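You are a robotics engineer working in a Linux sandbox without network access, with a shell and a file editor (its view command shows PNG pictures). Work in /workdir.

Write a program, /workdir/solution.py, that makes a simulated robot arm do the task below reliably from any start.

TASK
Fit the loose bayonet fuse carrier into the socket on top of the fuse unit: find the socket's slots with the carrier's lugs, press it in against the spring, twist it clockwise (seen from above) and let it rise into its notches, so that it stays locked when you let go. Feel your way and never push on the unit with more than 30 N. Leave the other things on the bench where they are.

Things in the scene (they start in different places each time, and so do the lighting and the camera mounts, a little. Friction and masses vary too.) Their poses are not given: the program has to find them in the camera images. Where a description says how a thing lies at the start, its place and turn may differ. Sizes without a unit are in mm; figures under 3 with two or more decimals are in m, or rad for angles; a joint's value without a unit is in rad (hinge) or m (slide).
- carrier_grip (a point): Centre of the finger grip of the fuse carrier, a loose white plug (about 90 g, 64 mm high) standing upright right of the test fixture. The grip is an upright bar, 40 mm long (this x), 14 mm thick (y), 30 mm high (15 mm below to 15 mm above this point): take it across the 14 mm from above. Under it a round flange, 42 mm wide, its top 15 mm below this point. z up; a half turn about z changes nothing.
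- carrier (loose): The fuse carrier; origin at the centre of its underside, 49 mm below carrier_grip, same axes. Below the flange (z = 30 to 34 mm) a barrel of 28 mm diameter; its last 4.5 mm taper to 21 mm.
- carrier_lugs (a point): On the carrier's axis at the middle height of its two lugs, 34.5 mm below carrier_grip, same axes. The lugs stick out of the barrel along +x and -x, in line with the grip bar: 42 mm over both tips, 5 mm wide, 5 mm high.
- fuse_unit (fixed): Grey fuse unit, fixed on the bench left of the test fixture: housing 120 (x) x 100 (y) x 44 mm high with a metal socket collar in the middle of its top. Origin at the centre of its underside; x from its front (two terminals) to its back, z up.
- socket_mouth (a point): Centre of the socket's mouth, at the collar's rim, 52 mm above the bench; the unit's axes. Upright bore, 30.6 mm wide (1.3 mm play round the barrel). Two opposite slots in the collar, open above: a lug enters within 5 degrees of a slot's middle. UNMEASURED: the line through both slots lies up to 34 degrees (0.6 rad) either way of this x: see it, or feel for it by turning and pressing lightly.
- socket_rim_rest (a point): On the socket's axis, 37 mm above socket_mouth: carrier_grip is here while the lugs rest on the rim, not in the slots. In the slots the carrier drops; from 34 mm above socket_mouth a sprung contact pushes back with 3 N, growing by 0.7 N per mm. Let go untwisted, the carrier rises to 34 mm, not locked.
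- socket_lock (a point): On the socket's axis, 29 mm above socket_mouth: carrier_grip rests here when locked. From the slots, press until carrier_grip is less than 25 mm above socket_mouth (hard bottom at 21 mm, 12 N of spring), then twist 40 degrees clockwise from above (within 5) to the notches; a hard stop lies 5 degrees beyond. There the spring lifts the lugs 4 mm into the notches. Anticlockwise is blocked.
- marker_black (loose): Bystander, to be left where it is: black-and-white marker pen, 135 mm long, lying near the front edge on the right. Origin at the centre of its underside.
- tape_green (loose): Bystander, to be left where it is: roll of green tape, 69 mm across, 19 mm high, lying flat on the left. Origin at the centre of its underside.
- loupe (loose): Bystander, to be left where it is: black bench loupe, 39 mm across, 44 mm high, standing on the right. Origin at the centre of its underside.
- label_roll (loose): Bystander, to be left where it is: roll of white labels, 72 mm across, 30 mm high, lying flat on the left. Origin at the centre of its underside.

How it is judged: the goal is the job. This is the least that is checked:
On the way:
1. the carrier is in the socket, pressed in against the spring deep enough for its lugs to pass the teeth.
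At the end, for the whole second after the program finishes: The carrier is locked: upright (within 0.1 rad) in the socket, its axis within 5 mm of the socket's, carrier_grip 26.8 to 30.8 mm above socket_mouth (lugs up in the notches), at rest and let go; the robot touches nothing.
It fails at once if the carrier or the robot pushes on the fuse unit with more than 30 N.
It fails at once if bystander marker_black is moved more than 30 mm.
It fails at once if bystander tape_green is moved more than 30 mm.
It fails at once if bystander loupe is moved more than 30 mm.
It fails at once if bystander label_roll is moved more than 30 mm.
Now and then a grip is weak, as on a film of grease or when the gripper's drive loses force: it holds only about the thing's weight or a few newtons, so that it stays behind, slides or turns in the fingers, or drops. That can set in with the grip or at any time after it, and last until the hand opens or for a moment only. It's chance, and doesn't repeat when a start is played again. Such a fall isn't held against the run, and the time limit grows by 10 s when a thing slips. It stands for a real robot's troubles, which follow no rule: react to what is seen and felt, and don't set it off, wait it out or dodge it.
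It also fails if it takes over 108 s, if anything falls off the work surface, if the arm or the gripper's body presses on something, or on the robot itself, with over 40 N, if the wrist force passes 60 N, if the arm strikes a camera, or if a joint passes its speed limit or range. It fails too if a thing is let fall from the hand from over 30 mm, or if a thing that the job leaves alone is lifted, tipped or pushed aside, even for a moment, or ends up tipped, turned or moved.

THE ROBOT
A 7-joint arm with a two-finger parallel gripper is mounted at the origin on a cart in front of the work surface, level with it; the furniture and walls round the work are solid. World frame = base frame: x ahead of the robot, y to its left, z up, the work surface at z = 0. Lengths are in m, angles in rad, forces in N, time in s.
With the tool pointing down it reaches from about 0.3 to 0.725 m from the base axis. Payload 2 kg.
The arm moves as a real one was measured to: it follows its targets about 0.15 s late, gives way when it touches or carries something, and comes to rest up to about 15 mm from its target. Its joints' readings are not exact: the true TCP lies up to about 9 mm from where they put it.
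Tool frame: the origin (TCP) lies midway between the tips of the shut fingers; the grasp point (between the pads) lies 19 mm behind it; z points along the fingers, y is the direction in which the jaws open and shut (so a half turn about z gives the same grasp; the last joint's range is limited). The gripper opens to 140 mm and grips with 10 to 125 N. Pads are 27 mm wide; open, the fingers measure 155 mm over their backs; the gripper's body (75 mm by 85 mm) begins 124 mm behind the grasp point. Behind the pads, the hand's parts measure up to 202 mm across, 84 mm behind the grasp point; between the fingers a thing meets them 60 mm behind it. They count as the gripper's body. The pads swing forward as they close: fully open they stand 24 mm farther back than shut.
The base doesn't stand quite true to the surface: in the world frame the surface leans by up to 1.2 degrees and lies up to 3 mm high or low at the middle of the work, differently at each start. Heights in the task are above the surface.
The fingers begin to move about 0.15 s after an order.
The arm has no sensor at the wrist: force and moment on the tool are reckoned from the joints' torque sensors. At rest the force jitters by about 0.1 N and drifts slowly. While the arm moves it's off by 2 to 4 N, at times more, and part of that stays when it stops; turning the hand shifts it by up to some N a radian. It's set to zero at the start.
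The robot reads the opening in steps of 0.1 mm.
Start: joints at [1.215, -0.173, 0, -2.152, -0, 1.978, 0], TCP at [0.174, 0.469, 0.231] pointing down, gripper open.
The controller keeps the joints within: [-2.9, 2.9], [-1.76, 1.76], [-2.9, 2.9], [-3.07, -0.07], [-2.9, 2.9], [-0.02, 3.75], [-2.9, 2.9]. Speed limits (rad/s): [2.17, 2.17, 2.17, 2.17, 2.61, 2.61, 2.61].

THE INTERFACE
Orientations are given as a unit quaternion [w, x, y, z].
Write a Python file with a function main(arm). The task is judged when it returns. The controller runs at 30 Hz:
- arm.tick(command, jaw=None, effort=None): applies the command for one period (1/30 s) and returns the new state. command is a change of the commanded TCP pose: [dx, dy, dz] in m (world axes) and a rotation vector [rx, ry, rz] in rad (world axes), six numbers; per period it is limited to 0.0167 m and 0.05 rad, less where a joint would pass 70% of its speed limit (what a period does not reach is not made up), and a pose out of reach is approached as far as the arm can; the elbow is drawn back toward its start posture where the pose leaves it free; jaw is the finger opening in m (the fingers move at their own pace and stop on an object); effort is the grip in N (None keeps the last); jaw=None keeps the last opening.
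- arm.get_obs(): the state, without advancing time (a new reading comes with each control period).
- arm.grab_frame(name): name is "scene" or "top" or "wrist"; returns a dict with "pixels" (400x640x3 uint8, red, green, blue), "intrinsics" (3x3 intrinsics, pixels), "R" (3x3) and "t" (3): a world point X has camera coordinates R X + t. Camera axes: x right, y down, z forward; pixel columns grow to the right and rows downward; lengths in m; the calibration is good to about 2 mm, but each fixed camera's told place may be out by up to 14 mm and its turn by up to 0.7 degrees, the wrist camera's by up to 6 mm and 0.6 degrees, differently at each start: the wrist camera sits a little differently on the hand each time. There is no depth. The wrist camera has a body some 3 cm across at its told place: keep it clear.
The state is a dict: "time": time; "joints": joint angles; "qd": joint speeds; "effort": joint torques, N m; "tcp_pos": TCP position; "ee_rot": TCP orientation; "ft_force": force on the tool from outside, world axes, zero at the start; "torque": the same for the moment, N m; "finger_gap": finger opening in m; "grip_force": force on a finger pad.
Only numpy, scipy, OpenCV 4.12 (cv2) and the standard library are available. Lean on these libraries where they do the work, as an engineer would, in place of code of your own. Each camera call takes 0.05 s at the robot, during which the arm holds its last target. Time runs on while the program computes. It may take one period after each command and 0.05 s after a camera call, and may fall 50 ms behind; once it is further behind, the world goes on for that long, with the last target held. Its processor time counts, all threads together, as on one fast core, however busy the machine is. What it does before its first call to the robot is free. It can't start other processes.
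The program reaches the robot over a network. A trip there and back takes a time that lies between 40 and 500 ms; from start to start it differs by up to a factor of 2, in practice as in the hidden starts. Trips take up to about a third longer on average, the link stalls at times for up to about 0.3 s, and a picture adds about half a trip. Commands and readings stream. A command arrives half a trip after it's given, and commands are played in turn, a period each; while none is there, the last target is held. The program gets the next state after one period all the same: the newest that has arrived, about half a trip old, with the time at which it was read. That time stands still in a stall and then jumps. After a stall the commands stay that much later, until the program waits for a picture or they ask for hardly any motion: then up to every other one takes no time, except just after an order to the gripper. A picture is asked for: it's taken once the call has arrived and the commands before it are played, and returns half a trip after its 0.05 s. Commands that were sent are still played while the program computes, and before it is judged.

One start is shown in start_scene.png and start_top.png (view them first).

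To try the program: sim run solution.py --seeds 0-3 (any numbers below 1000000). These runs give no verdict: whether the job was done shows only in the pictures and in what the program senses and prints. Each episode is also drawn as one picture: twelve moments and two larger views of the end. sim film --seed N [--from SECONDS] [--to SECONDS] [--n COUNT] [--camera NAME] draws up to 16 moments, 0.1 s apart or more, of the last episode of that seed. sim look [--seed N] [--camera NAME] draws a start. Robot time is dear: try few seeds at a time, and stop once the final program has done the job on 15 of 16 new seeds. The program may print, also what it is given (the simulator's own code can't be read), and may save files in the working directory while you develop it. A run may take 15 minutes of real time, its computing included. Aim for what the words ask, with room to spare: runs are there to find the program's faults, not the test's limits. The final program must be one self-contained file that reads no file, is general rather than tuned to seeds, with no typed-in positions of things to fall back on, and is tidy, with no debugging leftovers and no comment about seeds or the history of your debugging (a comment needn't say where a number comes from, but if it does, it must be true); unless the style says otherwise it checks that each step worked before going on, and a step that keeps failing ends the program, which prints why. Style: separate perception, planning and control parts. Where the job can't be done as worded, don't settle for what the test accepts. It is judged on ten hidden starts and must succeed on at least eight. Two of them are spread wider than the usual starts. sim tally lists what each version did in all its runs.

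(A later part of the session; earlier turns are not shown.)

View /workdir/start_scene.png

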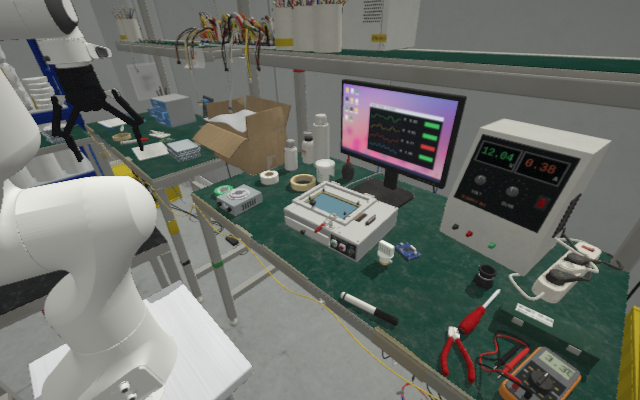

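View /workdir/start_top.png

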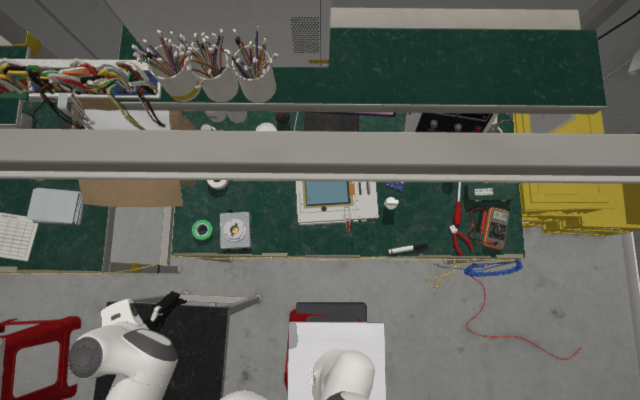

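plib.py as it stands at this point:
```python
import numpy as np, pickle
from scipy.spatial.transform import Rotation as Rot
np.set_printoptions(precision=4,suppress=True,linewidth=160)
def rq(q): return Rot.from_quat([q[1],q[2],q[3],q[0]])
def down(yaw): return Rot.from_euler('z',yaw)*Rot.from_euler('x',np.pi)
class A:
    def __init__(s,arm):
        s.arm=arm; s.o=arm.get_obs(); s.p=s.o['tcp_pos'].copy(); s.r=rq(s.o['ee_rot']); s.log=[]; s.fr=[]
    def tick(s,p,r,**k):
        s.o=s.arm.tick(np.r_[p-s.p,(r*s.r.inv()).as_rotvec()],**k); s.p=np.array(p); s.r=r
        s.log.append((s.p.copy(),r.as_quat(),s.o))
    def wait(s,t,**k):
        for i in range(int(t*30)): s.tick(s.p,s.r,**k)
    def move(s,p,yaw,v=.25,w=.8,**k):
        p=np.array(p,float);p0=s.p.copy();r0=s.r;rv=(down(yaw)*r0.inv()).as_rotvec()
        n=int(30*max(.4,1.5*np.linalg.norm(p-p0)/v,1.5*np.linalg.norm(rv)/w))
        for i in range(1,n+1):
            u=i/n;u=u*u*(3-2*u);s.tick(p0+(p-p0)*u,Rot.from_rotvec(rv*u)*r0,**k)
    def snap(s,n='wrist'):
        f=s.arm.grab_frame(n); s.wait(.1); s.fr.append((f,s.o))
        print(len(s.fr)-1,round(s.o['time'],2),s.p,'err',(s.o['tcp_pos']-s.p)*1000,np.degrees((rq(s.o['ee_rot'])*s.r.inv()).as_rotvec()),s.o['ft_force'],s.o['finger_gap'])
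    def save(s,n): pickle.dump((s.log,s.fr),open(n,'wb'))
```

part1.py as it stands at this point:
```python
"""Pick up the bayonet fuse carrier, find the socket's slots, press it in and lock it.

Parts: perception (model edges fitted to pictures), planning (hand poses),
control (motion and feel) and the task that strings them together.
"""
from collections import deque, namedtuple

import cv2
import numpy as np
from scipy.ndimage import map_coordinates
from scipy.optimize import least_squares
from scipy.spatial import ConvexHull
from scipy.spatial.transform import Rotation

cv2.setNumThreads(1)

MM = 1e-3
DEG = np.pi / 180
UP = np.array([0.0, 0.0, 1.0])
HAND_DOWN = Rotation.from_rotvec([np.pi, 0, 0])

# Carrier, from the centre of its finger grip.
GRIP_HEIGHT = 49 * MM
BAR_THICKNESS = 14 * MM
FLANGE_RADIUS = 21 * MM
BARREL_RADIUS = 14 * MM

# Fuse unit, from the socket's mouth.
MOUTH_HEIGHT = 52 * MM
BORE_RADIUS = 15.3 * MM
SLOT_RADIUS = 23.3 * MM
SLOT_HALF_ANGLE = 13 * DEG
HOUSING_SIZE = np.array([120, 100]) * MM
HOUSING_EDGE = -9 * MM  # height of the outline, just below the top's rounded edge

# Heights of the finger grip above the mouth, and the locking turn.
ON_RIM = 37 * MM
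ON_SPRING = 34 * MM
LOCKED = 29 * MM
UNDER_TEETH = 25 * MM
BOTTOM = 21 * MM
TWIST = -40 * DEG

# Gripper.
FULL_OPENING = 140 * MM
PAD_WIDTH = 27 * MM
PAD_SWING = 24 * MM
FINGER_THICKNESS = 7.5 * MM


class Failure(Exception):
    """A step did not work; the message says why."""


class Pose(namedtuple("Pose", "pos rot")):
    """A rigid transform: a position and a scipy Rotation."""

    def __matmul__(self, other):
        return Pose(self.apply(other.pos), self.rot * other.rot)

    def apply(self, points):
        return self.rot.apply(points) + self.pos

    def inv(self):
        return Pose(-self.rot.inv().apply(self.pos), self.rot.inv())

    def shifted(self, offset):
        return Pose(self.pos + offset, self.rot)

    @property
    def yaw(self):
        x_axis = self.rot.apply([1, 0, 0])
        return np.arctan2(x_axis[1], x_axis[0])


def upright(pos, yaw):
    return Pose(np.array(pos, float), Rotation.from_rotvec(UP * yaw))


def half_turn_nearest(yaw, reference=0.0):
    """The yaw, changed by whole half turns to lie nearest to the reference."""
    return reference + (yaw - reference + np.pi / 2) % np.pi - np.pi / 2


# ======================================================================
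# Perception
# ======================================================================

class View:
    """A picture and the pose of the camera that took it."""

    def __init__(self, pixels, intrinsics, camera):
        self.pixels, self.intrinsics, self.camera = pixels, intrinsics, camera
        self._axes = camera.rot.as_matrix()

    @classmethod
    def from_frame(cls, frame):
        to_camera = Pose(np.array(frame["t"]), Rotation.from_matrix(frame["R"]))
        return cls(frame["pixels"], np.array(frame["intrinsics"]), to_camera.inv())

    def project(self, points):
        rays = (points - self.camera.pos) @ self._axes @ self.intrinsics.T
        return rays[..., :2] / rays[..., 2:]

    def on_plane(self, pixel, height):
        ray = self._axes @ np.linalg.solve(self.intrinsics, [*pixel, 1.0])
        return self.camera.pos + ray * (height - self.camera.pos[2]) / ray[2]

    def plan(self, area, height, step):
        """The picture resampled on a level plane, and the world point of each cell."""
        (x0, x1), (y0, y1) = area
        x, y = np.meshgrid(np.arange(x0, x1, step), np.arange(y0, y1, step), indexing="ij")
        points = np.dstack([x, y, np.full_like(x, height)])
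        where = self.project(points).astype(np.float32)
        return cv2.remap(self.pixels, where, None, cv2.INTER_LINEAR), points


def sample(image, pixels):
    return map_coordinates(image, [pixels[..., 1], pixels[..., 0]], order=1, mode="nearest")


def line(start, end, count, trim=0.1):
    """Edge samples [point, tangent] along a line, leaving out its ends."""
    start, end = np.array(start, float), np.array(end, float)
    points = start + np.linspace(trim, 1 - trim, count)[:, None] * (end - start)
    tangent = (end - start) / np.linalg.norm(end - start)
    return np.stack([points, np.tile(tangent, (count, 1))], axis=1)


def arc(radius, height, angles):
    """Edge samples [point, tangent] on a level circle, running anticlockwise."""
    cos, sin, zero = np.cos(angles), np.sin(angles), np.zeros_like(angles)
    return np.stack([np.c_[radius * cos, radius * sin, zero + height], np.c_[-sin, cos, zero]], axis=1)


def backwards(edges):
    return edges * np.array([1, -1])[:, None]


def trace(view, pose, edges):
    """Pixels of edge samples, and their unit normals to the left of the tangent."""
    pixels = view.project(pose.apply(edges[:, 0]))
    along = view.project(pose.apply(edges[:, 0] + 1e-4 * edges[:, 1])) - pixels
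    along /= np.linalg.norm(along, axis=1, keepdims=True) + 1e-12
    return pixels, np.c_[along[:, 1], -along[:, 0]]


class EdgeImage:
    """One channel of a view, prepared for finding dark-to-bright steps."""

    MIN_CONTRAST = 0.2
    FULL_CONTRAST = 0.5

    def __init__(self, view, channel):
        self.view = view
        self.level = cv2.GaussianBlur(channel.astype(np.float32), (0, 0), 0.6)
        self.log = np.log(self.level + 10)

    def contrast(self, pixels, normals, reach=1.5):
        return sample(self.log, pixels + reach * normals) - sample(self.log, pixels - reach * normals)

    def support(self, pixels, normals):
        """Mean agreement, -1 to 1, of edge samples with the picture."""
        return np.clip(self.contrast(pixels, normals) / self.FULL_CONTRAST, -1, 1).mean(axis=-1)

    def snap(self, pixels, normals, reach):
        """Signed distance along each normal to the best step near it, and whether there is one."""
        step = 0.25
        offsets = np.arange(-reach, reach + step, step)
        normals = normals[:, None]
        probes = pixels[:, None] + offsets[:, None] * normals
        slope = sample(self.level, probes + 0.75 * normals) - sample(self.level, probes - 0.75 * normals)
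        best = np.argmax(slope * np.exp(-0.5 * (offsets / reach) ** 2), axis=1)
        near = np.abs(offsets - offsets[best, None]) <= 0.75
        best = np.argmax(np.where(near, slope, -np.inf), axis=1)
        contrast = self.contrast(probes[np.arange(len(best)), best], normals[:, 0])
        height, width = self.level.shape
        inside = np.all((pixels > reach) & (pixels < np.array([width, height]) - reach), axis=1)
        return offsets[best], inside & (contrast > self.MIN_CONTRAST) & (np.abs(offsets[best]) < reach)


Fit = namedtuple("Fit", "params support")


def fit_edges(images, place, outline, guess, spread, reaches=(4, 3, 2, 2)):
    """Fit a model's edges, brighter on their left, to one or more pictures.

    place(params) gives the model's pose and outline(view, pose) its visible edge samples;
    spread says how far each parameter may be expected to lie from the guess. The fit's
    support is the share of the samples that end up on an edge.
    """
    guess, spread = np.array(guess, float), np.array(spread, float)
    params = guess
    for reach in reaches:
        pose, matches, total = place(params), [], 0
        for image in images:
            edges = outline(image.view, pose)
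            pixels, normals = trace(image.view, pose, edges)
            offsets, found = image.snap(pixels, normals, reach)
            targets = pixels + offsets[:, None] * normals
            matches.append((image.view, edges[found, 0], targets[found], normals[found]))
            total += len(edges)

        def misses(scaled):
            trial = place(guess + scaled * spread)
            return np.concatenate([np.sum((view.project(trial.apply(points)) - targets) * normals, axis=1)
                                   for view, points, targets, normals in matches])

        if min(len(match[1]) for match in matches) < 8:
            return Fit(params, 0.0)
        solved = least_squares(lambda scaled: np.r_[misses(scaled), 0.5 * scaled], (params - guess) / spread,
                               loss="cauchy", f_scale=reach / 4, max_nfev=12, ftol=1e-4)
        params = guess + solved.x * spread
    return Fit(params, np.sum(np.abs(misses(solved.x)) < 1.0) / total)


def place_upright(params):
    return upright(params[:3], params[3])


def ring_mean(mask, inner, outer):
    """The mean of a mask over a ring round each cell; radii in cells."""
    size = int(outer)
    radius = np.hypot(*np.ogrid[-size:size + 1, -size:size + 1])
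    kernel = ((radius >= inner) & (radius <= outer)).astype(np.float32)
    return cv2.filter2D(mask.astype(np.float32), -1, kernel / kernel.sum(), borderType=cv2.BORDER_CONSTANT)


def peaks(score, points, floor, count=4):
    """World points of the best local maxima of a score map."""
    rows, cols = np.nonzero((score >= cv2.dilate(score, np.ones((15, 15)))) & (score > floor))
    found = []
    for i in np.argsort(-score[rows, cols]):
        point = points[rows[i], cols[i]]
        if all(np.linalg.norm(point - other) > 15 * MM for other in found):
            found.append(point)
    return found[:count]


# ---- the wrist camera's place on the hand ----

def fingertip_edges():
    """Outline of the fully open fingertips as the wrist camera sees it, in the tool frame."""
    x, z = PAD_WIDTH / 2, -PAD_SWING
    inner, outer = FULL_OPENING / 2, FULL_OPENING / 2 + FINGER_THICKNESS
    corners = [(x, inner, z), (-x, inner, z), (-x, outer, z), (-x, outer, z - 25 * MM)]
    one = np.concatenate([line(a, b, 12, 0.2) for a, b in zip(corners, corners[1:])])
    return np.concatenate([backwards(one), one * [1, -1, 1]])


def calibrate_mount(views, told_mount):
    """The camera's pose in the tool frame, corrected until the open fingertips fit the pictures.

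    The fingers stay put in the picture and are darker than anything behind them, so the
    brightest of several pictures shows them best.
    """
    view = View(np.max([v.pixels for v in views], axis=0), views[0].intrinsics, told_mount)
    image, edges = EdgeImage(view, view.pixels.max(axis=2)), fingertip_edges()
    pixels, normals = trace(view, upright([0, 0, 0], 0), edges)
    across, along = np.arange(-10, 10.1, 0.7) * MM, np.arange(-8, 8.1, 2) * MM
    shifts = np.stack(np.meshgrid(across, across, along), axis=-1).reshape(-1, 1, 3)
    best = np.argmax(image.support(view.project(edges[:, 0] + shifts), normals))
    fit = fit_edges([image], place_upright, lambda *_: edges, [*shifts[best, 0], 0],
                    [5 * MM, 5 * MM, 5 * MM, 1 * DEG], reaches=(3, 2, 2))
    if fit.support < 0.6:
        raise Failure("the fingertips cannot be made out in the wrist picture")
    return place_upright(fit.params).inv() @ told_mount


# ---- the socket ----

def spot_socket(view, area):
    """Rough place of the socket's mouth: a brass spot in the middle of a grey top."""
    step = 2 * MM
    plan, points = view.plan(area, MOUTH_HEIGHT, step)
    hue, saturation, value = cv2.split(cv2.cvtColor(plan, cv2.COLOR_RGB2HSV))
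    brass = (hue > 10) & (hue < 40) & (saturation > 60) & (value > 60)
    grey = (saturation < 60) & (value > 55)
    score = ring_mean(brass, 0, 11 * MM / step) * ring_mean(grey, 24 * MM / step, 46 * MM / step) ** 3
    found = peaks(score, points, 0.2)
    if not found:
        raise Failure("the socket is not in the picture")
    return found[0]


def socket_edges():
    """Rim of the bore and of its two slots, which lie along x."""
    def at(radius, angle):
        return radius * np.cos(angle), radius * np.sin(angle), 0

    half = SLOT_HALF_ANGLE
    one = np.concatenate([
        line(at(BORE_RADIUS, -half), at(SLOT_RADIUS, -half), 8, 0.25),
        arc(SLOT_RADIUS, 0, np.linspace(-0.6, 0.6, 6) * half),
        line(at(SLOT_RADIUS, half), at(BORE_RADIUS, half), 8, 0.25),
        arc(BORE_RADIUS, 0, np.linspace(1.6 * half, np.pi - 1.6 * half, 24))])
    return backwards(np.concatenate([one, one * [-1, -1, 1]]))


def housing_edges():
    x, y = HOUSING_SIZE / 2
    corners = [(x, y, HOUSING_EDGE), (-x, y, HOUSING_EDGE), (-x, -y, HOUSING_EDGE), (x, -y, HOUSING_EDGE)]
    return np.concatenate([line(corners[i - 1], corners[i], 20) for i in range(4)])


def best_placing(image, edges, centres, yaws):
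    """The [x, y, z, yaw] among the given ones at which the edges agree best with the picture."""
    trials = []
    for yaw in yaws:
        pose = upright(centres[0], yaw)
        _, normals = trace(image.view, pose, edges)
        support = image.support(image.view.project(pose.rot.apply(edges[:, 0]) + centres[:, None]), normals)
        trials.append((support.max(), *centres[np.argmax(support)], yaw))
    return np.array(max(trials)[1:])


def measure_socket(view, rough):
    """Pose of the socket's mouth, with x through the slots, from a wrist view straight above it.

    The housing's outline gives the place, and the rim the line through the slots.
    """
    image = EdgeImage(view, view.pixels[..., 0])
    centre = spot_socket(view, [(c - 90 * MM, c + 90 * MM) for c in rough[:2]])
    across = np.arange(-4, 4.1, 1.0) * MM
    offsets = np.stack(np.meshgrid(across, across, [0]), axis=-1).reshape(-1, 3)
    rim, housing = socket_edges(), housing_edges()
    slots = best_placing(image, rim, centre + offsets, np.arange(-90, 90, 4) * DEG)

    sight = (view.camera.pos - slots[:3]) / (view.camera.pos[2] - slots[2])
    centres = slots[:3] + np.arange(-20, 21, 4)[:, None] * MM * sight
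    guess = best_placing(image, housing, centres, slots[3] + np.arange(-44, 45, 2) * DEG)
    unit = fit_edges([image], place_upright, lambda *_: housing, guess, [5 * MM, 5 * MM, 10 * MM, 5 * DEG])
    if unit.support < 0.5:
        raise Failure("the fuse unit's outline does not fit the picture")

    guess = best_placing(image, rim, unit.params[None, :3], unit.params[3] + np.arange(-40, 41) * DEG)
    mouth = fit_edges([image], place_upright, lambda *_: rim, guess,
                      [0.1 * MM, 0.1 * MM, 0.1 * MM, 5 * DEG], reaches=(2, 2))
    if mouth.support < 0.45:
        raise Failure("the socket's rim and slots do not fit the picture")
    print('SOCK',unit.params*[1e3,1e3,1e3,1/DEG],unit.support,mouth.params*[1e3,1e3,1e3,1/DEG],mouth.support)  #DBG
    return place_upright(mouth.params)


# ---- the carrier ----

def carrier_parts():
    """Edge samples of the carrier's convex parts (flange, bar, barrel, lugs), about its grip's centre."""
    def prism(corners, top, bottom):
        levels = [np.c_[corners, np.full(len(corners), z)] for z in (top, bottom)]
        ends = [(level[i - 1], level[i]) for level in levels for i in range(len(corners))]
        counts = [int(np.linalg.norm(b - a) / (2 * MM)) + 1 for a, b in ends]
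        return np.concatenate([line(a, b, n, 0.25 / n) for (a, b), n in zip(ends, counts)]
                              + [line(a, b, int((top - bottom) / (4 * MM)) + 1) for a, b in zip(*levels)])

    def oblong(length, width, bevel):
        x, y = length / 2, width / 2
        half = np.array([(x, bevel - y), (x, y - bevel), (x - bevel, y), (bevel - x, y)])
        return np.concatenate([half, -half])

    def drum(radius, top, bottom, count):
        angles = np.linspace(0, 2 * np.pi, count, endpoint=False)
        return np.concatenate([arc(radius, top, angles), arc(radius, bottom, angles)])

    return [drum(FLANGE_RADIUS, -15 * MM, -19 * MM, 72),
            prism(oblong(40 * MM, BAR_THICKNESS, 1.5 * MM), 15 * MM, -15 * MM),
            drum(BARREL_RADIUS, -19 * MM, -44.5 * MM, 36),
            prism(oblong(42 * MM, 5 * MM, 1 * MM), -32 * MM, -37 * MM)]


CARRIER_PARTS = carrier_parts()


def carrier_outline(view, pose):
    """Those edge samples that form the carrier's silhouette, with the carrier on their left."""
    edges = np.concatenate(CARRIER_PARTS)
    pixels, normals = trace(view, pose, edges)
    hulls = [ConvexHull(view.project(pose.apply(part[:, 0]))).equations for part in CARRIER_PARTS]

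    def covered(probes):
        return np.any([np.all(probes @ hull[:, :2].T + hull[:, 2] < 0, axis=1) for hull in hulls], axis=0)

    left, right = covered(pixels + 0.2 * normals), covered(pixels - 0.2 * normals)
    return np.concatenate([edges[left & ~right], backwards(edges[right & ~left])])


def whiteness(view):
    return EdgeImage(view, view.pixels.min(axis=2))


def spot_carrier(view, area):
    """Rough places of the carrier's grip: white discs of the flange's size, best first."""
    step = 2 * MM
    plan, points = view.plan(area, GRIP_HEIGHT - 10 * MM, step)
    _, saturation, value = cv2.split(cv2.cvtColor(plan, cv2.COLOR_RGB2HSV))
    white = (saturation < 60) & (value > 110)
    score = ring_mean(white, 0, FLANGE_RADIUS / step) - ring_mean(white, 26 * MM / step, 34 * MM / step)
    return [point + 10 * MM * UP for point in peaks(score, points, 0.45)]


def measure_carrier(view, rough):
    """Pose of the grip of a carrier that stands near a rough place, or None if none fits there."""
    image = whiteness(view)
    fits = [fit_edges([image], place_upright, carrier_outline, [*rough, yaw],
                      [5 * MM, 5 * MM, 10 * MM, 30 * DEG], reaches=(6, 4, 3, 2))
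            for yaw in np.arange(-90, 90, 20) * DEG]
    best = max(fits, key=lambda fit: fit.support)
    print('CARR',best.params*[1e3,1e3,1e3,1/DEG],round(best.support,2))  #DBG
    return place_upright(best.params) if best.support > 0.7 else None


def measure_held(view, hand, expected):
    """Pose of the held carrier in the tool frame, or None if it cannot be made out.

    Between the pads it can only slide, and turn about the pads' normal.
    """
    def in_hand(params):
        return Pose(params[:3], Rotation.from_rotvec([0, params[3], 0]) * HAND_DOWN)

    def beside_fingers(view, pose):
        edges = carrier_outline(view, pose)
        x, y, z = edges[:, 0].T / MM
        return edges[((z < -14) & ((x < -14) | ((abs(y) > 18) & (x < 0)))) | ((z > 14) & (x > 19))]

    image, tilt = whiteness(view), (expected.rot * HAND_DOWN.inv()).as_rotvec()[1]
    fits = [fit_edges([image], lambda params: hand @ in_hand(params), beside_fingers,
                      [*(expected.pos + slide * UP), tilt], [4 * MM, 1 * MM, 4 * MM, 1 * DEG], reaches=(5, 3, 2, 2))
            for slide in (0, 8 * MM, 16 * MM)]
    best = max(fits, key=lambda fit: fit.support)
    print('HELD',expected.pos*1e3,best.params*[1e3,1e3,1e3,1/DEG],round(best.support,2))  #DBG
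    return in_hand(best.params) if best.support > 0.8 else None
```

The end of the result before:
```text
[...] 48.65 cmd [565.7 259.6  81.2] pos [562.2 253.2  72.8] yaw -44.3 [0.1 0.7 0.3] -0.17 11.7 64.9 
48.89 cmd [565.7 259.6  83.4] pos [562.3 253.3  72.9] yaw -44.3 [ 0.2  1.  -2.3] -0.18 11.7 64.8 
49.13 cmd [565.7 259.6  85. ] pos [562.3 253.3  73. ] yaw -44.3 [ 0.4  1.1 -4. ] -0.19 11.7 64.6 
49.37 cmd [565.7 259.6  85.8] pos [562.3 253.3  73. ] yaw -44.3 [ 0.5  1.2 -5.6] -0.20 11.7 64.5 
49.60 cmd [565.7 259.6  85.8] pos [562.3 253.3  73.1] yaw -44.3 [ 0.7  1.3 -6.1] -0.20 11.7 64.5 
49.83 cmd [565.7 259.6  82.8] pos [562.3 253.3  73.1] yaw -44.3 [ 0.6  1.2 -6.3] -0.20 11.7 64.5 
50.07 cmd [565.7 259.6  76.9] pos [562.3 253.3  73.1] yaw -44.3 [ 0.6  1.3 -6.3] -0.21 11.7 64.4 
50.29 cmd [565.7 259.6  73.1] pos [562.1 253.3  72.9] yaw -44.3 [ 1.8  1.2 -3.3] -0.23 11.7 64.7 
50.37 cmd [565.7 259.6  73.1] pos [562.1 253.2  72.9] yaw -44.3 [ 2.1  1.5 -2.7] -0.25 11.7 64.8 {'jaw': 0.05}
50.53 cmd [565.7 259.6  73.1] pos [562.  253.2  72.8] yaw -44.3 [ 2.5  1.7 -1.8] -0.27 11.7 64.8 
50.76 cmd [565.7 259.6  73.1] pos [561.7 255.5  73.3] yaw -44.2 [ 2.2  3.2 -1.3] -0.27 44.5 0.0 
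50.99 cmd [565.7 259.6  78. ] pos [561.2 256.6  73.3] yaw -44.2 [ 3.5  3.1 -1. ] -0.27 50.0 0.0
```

```bash
cd /workdir; python3 - <<'E'
s=open('part1.py').read()
a=s.index("def measure_held")
s=s[:a]+'''def measure_held(view, hand, expected, slides=(0.0,)):
    """Pose of the held carrier in the tool frame, or None if it cannot be made out.

    It is looked for at the expected pose, and slid out of the fingers by each of the slides.
    """
    def beside_fingers(view, pose):
        edges = carrier_outline(view, pose)
        x, y, z = edges[:, 0].T / MM
        return edges[((z < -14) & ((x < -14) | ((abs(y) > 17) & (x < 2)))) | ((z > 14) & (x > 19))]

    image = whiteness(view)
    fits = [fit_edges([image], lambda pos: hand @ Pose(pos, HAND_DOWN), beside_fingers,
                      expected.pos + slide * UP, [4 * MM, 1 * MM, 2 * MM], reaches=(5, 3, 2, 2))
            for slide in slides]
    best = max(fits, key=lambda fit: fit.support - 10 * abs(fit.params[2] - expected.pos[2]))
    print('HELD',expected.pos*1e3,best.params*1e3,[(round(f.params[2]*1e3,1).item(),round(f.support,2).item()) for f in fits])  #DBG
    return Pose(best.params, HAND_DOWN) if best.support > 0.7 else None
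'''
open('part1.py','w').write(s)
E
cat > t3.py <<'E'
from part1 import *
import part1,pickle,glob,sys
from plib import rq
np.set_printoptions(precision=1,suppress=True,linewidth=160)
tiles=[]
def draw(v,pose,edges,h=50):
    px,n=trace(v,pose,edges);c=np.round(v.project(pose.pos)).astype(int);s=400/(2*h)
    im=cv2.resize(cv2.getRectSubPix(v.pixels,(2*h,2*h),(c[0]-.5,c[1]-.5))[...,::-1],(400,400),interpolation=cv2.INTER_CUBIC)
    for p in px: cv2.circle(im,tuple(np.round(((p-c+h+.5)*s-.5)*16).astype(int)),16,(0,0,255),-1,cv2.LINE_AA,4)
    tiles.append(im)
for fn in sorted(glob.glob('d/run_*.pkl')):
    log,fr=pickle.load(open(fn,'rb'));fr=[(f,o) for n,f,o in fr if n=='wrist']
    V=[View.from_frame(f) for f,o in fr]
    told=Pose(fr[0][1]['tcp_pos'],rq(fr[0][1]['ee_rot'])).inv()@V[0].camera
    m=calibrate_mount([v for v,(f,o) in zip(V,fr) if o['finger_gap']>.139],told);print(fn,(m.pos-told.pos)*1e3)
    for v,(f,o) in zip(V,fr):
        if .009<o['finger_gap']<.015:
            h=v.camera@told.inv();v=View(v.pixels,v.intrinsics,h@m)
            p=measure_held(v,h,Pose(np.array([-.001,0,-.0125]),HAND_DOWN),(0,.008,.016))
            if p: draw(v,h@p,carrier_outline(v,h@p))
while len(tiles)%4: tiles.append(tiles[0]*0)
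cv2.imwrite('m.png',np.vstack([np.hstack(tiles[i:i+4]) for i in range(0,len(tiles),4)]))
E
python3 t3.py
```

View /workdir/m.png

```text
d/run_0478c37f.pkl [-3.7 -4.   0.8]
HELD [ -1.    0.  -12.5] [-0.3 -0.4 -9.3] [(-9.2, 0.9), (-9.2, 0.94), (-9.3, 0.94)]
HELD [ -1.    0.  -12.5] [ 0.1 -0.3 -7.6] [(-7.6, 0.86), (-7.2, 0.86), (-7.4, 0.86)]
Traceback (most recent call last):
  File "/workdir/t3.py", line 19, in <module>
    p=measure_held(v,h,Pose(np.array([-.001,0,-.0125]),HAND_DOWN),(0,.008,.016))
  File "/workdir/part1.py", line 427, in measure_held
    print('HELD',expected.pos*1e3,best.params*1e3,[(round(f.params[2]*1e3,1).item(),round(f.support,2).item()) for f in fits])  #DBG
                                                                                    ^^^^^^^^^^^^^^^^^^^^^^^
AttributeError: 'float' object has no attribute 'item'
```

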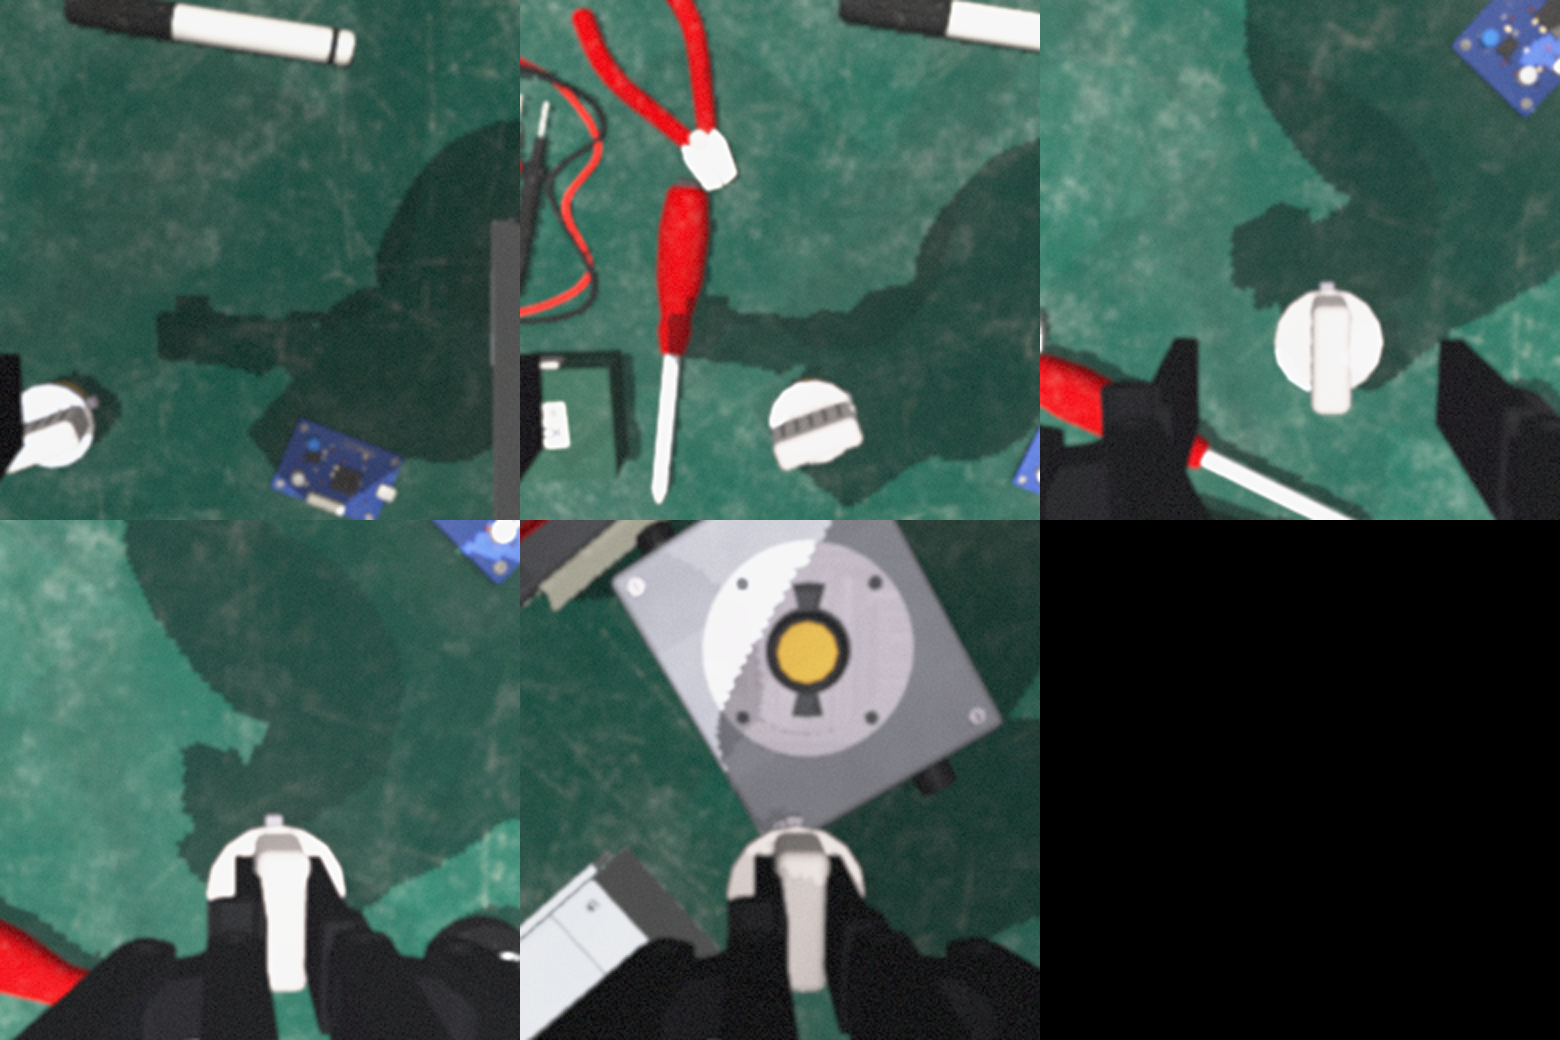

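```bash
cd /workdir; sed -i 's/round(f.support,2).item()/round(float(f.support),2)/' part1.py; python3 t3.py
```

View /workdir/m.png

```text
d/run_0478c37f.pkl [-3.7 -4.   0.8]
HELD [ -1.    0.  -12.5] [-0.3 -0.4 -9.3] [(-9.2, 0.9), (-9.2, 0.94), (-9.3, 0.94)]
HELD [ -1.    0.  -12.5] [ 0.1 -0.3 -7.6] [(-7.6, 0.86), (-7.2, 0.86), (-7.4, 0.86)]
HELD [ -1.    0.  -12.5] [ -0.7  -0.1 -13.6] [(-13.6, 0.32), (-3.4, 0.3), (3.5, 0.0)]
d/run_0534d4f2.pkl [ 3.2  2.6 -1.3]
HELD [ -1.    0.  -12.5] [ 0.1 -0.4 -6.3] [(-12.6, 0.83), (-6.3, 0.9), (-6.5, 0.88)]
HELD [ -1.    0.  -12.5] [ 0.2 -0.1 -9.8] [(-11.9, 0.75), (-4.7, 0.77), (-9.8, 0.8)]
d/run_0564b4b6.pkl [-0.2  0.1 -4.5]
HELD [ -1.    0.  -12.5] [-0.7 -0.3 -9.5] [(-10.0, 0.89), (-9.5, 0.94), (-9.8, 0.92)]
HELD [ -1.    0.  -12.5] [ -1.    0.1 -14.4] [(-14.4, 0.7), (-14.4, 0.7), (-14.5, 0.7)]
d/run_059a29b5.pkl [-1.2  0.5  3.4]
HELD [ -1.    0.  -12.5] [ -1.4  -0.1 -12.2] [(-12.2, 0.85), (-5.3, 0.86), (-12.1, 0.85)]
HELD [ -1.    0.  -12.5] [-2.7 -0.2 -9.5] [(-9.8, 0.87), (-9.6, 0.87), (-9.5, 0.89)]
HELD [ -1.    0.  -12.5] [-2.5 -0.2 -9.1] [(-12.5, 0.66), (-9.1, 0.74), (-9.1, 0.73)]
```

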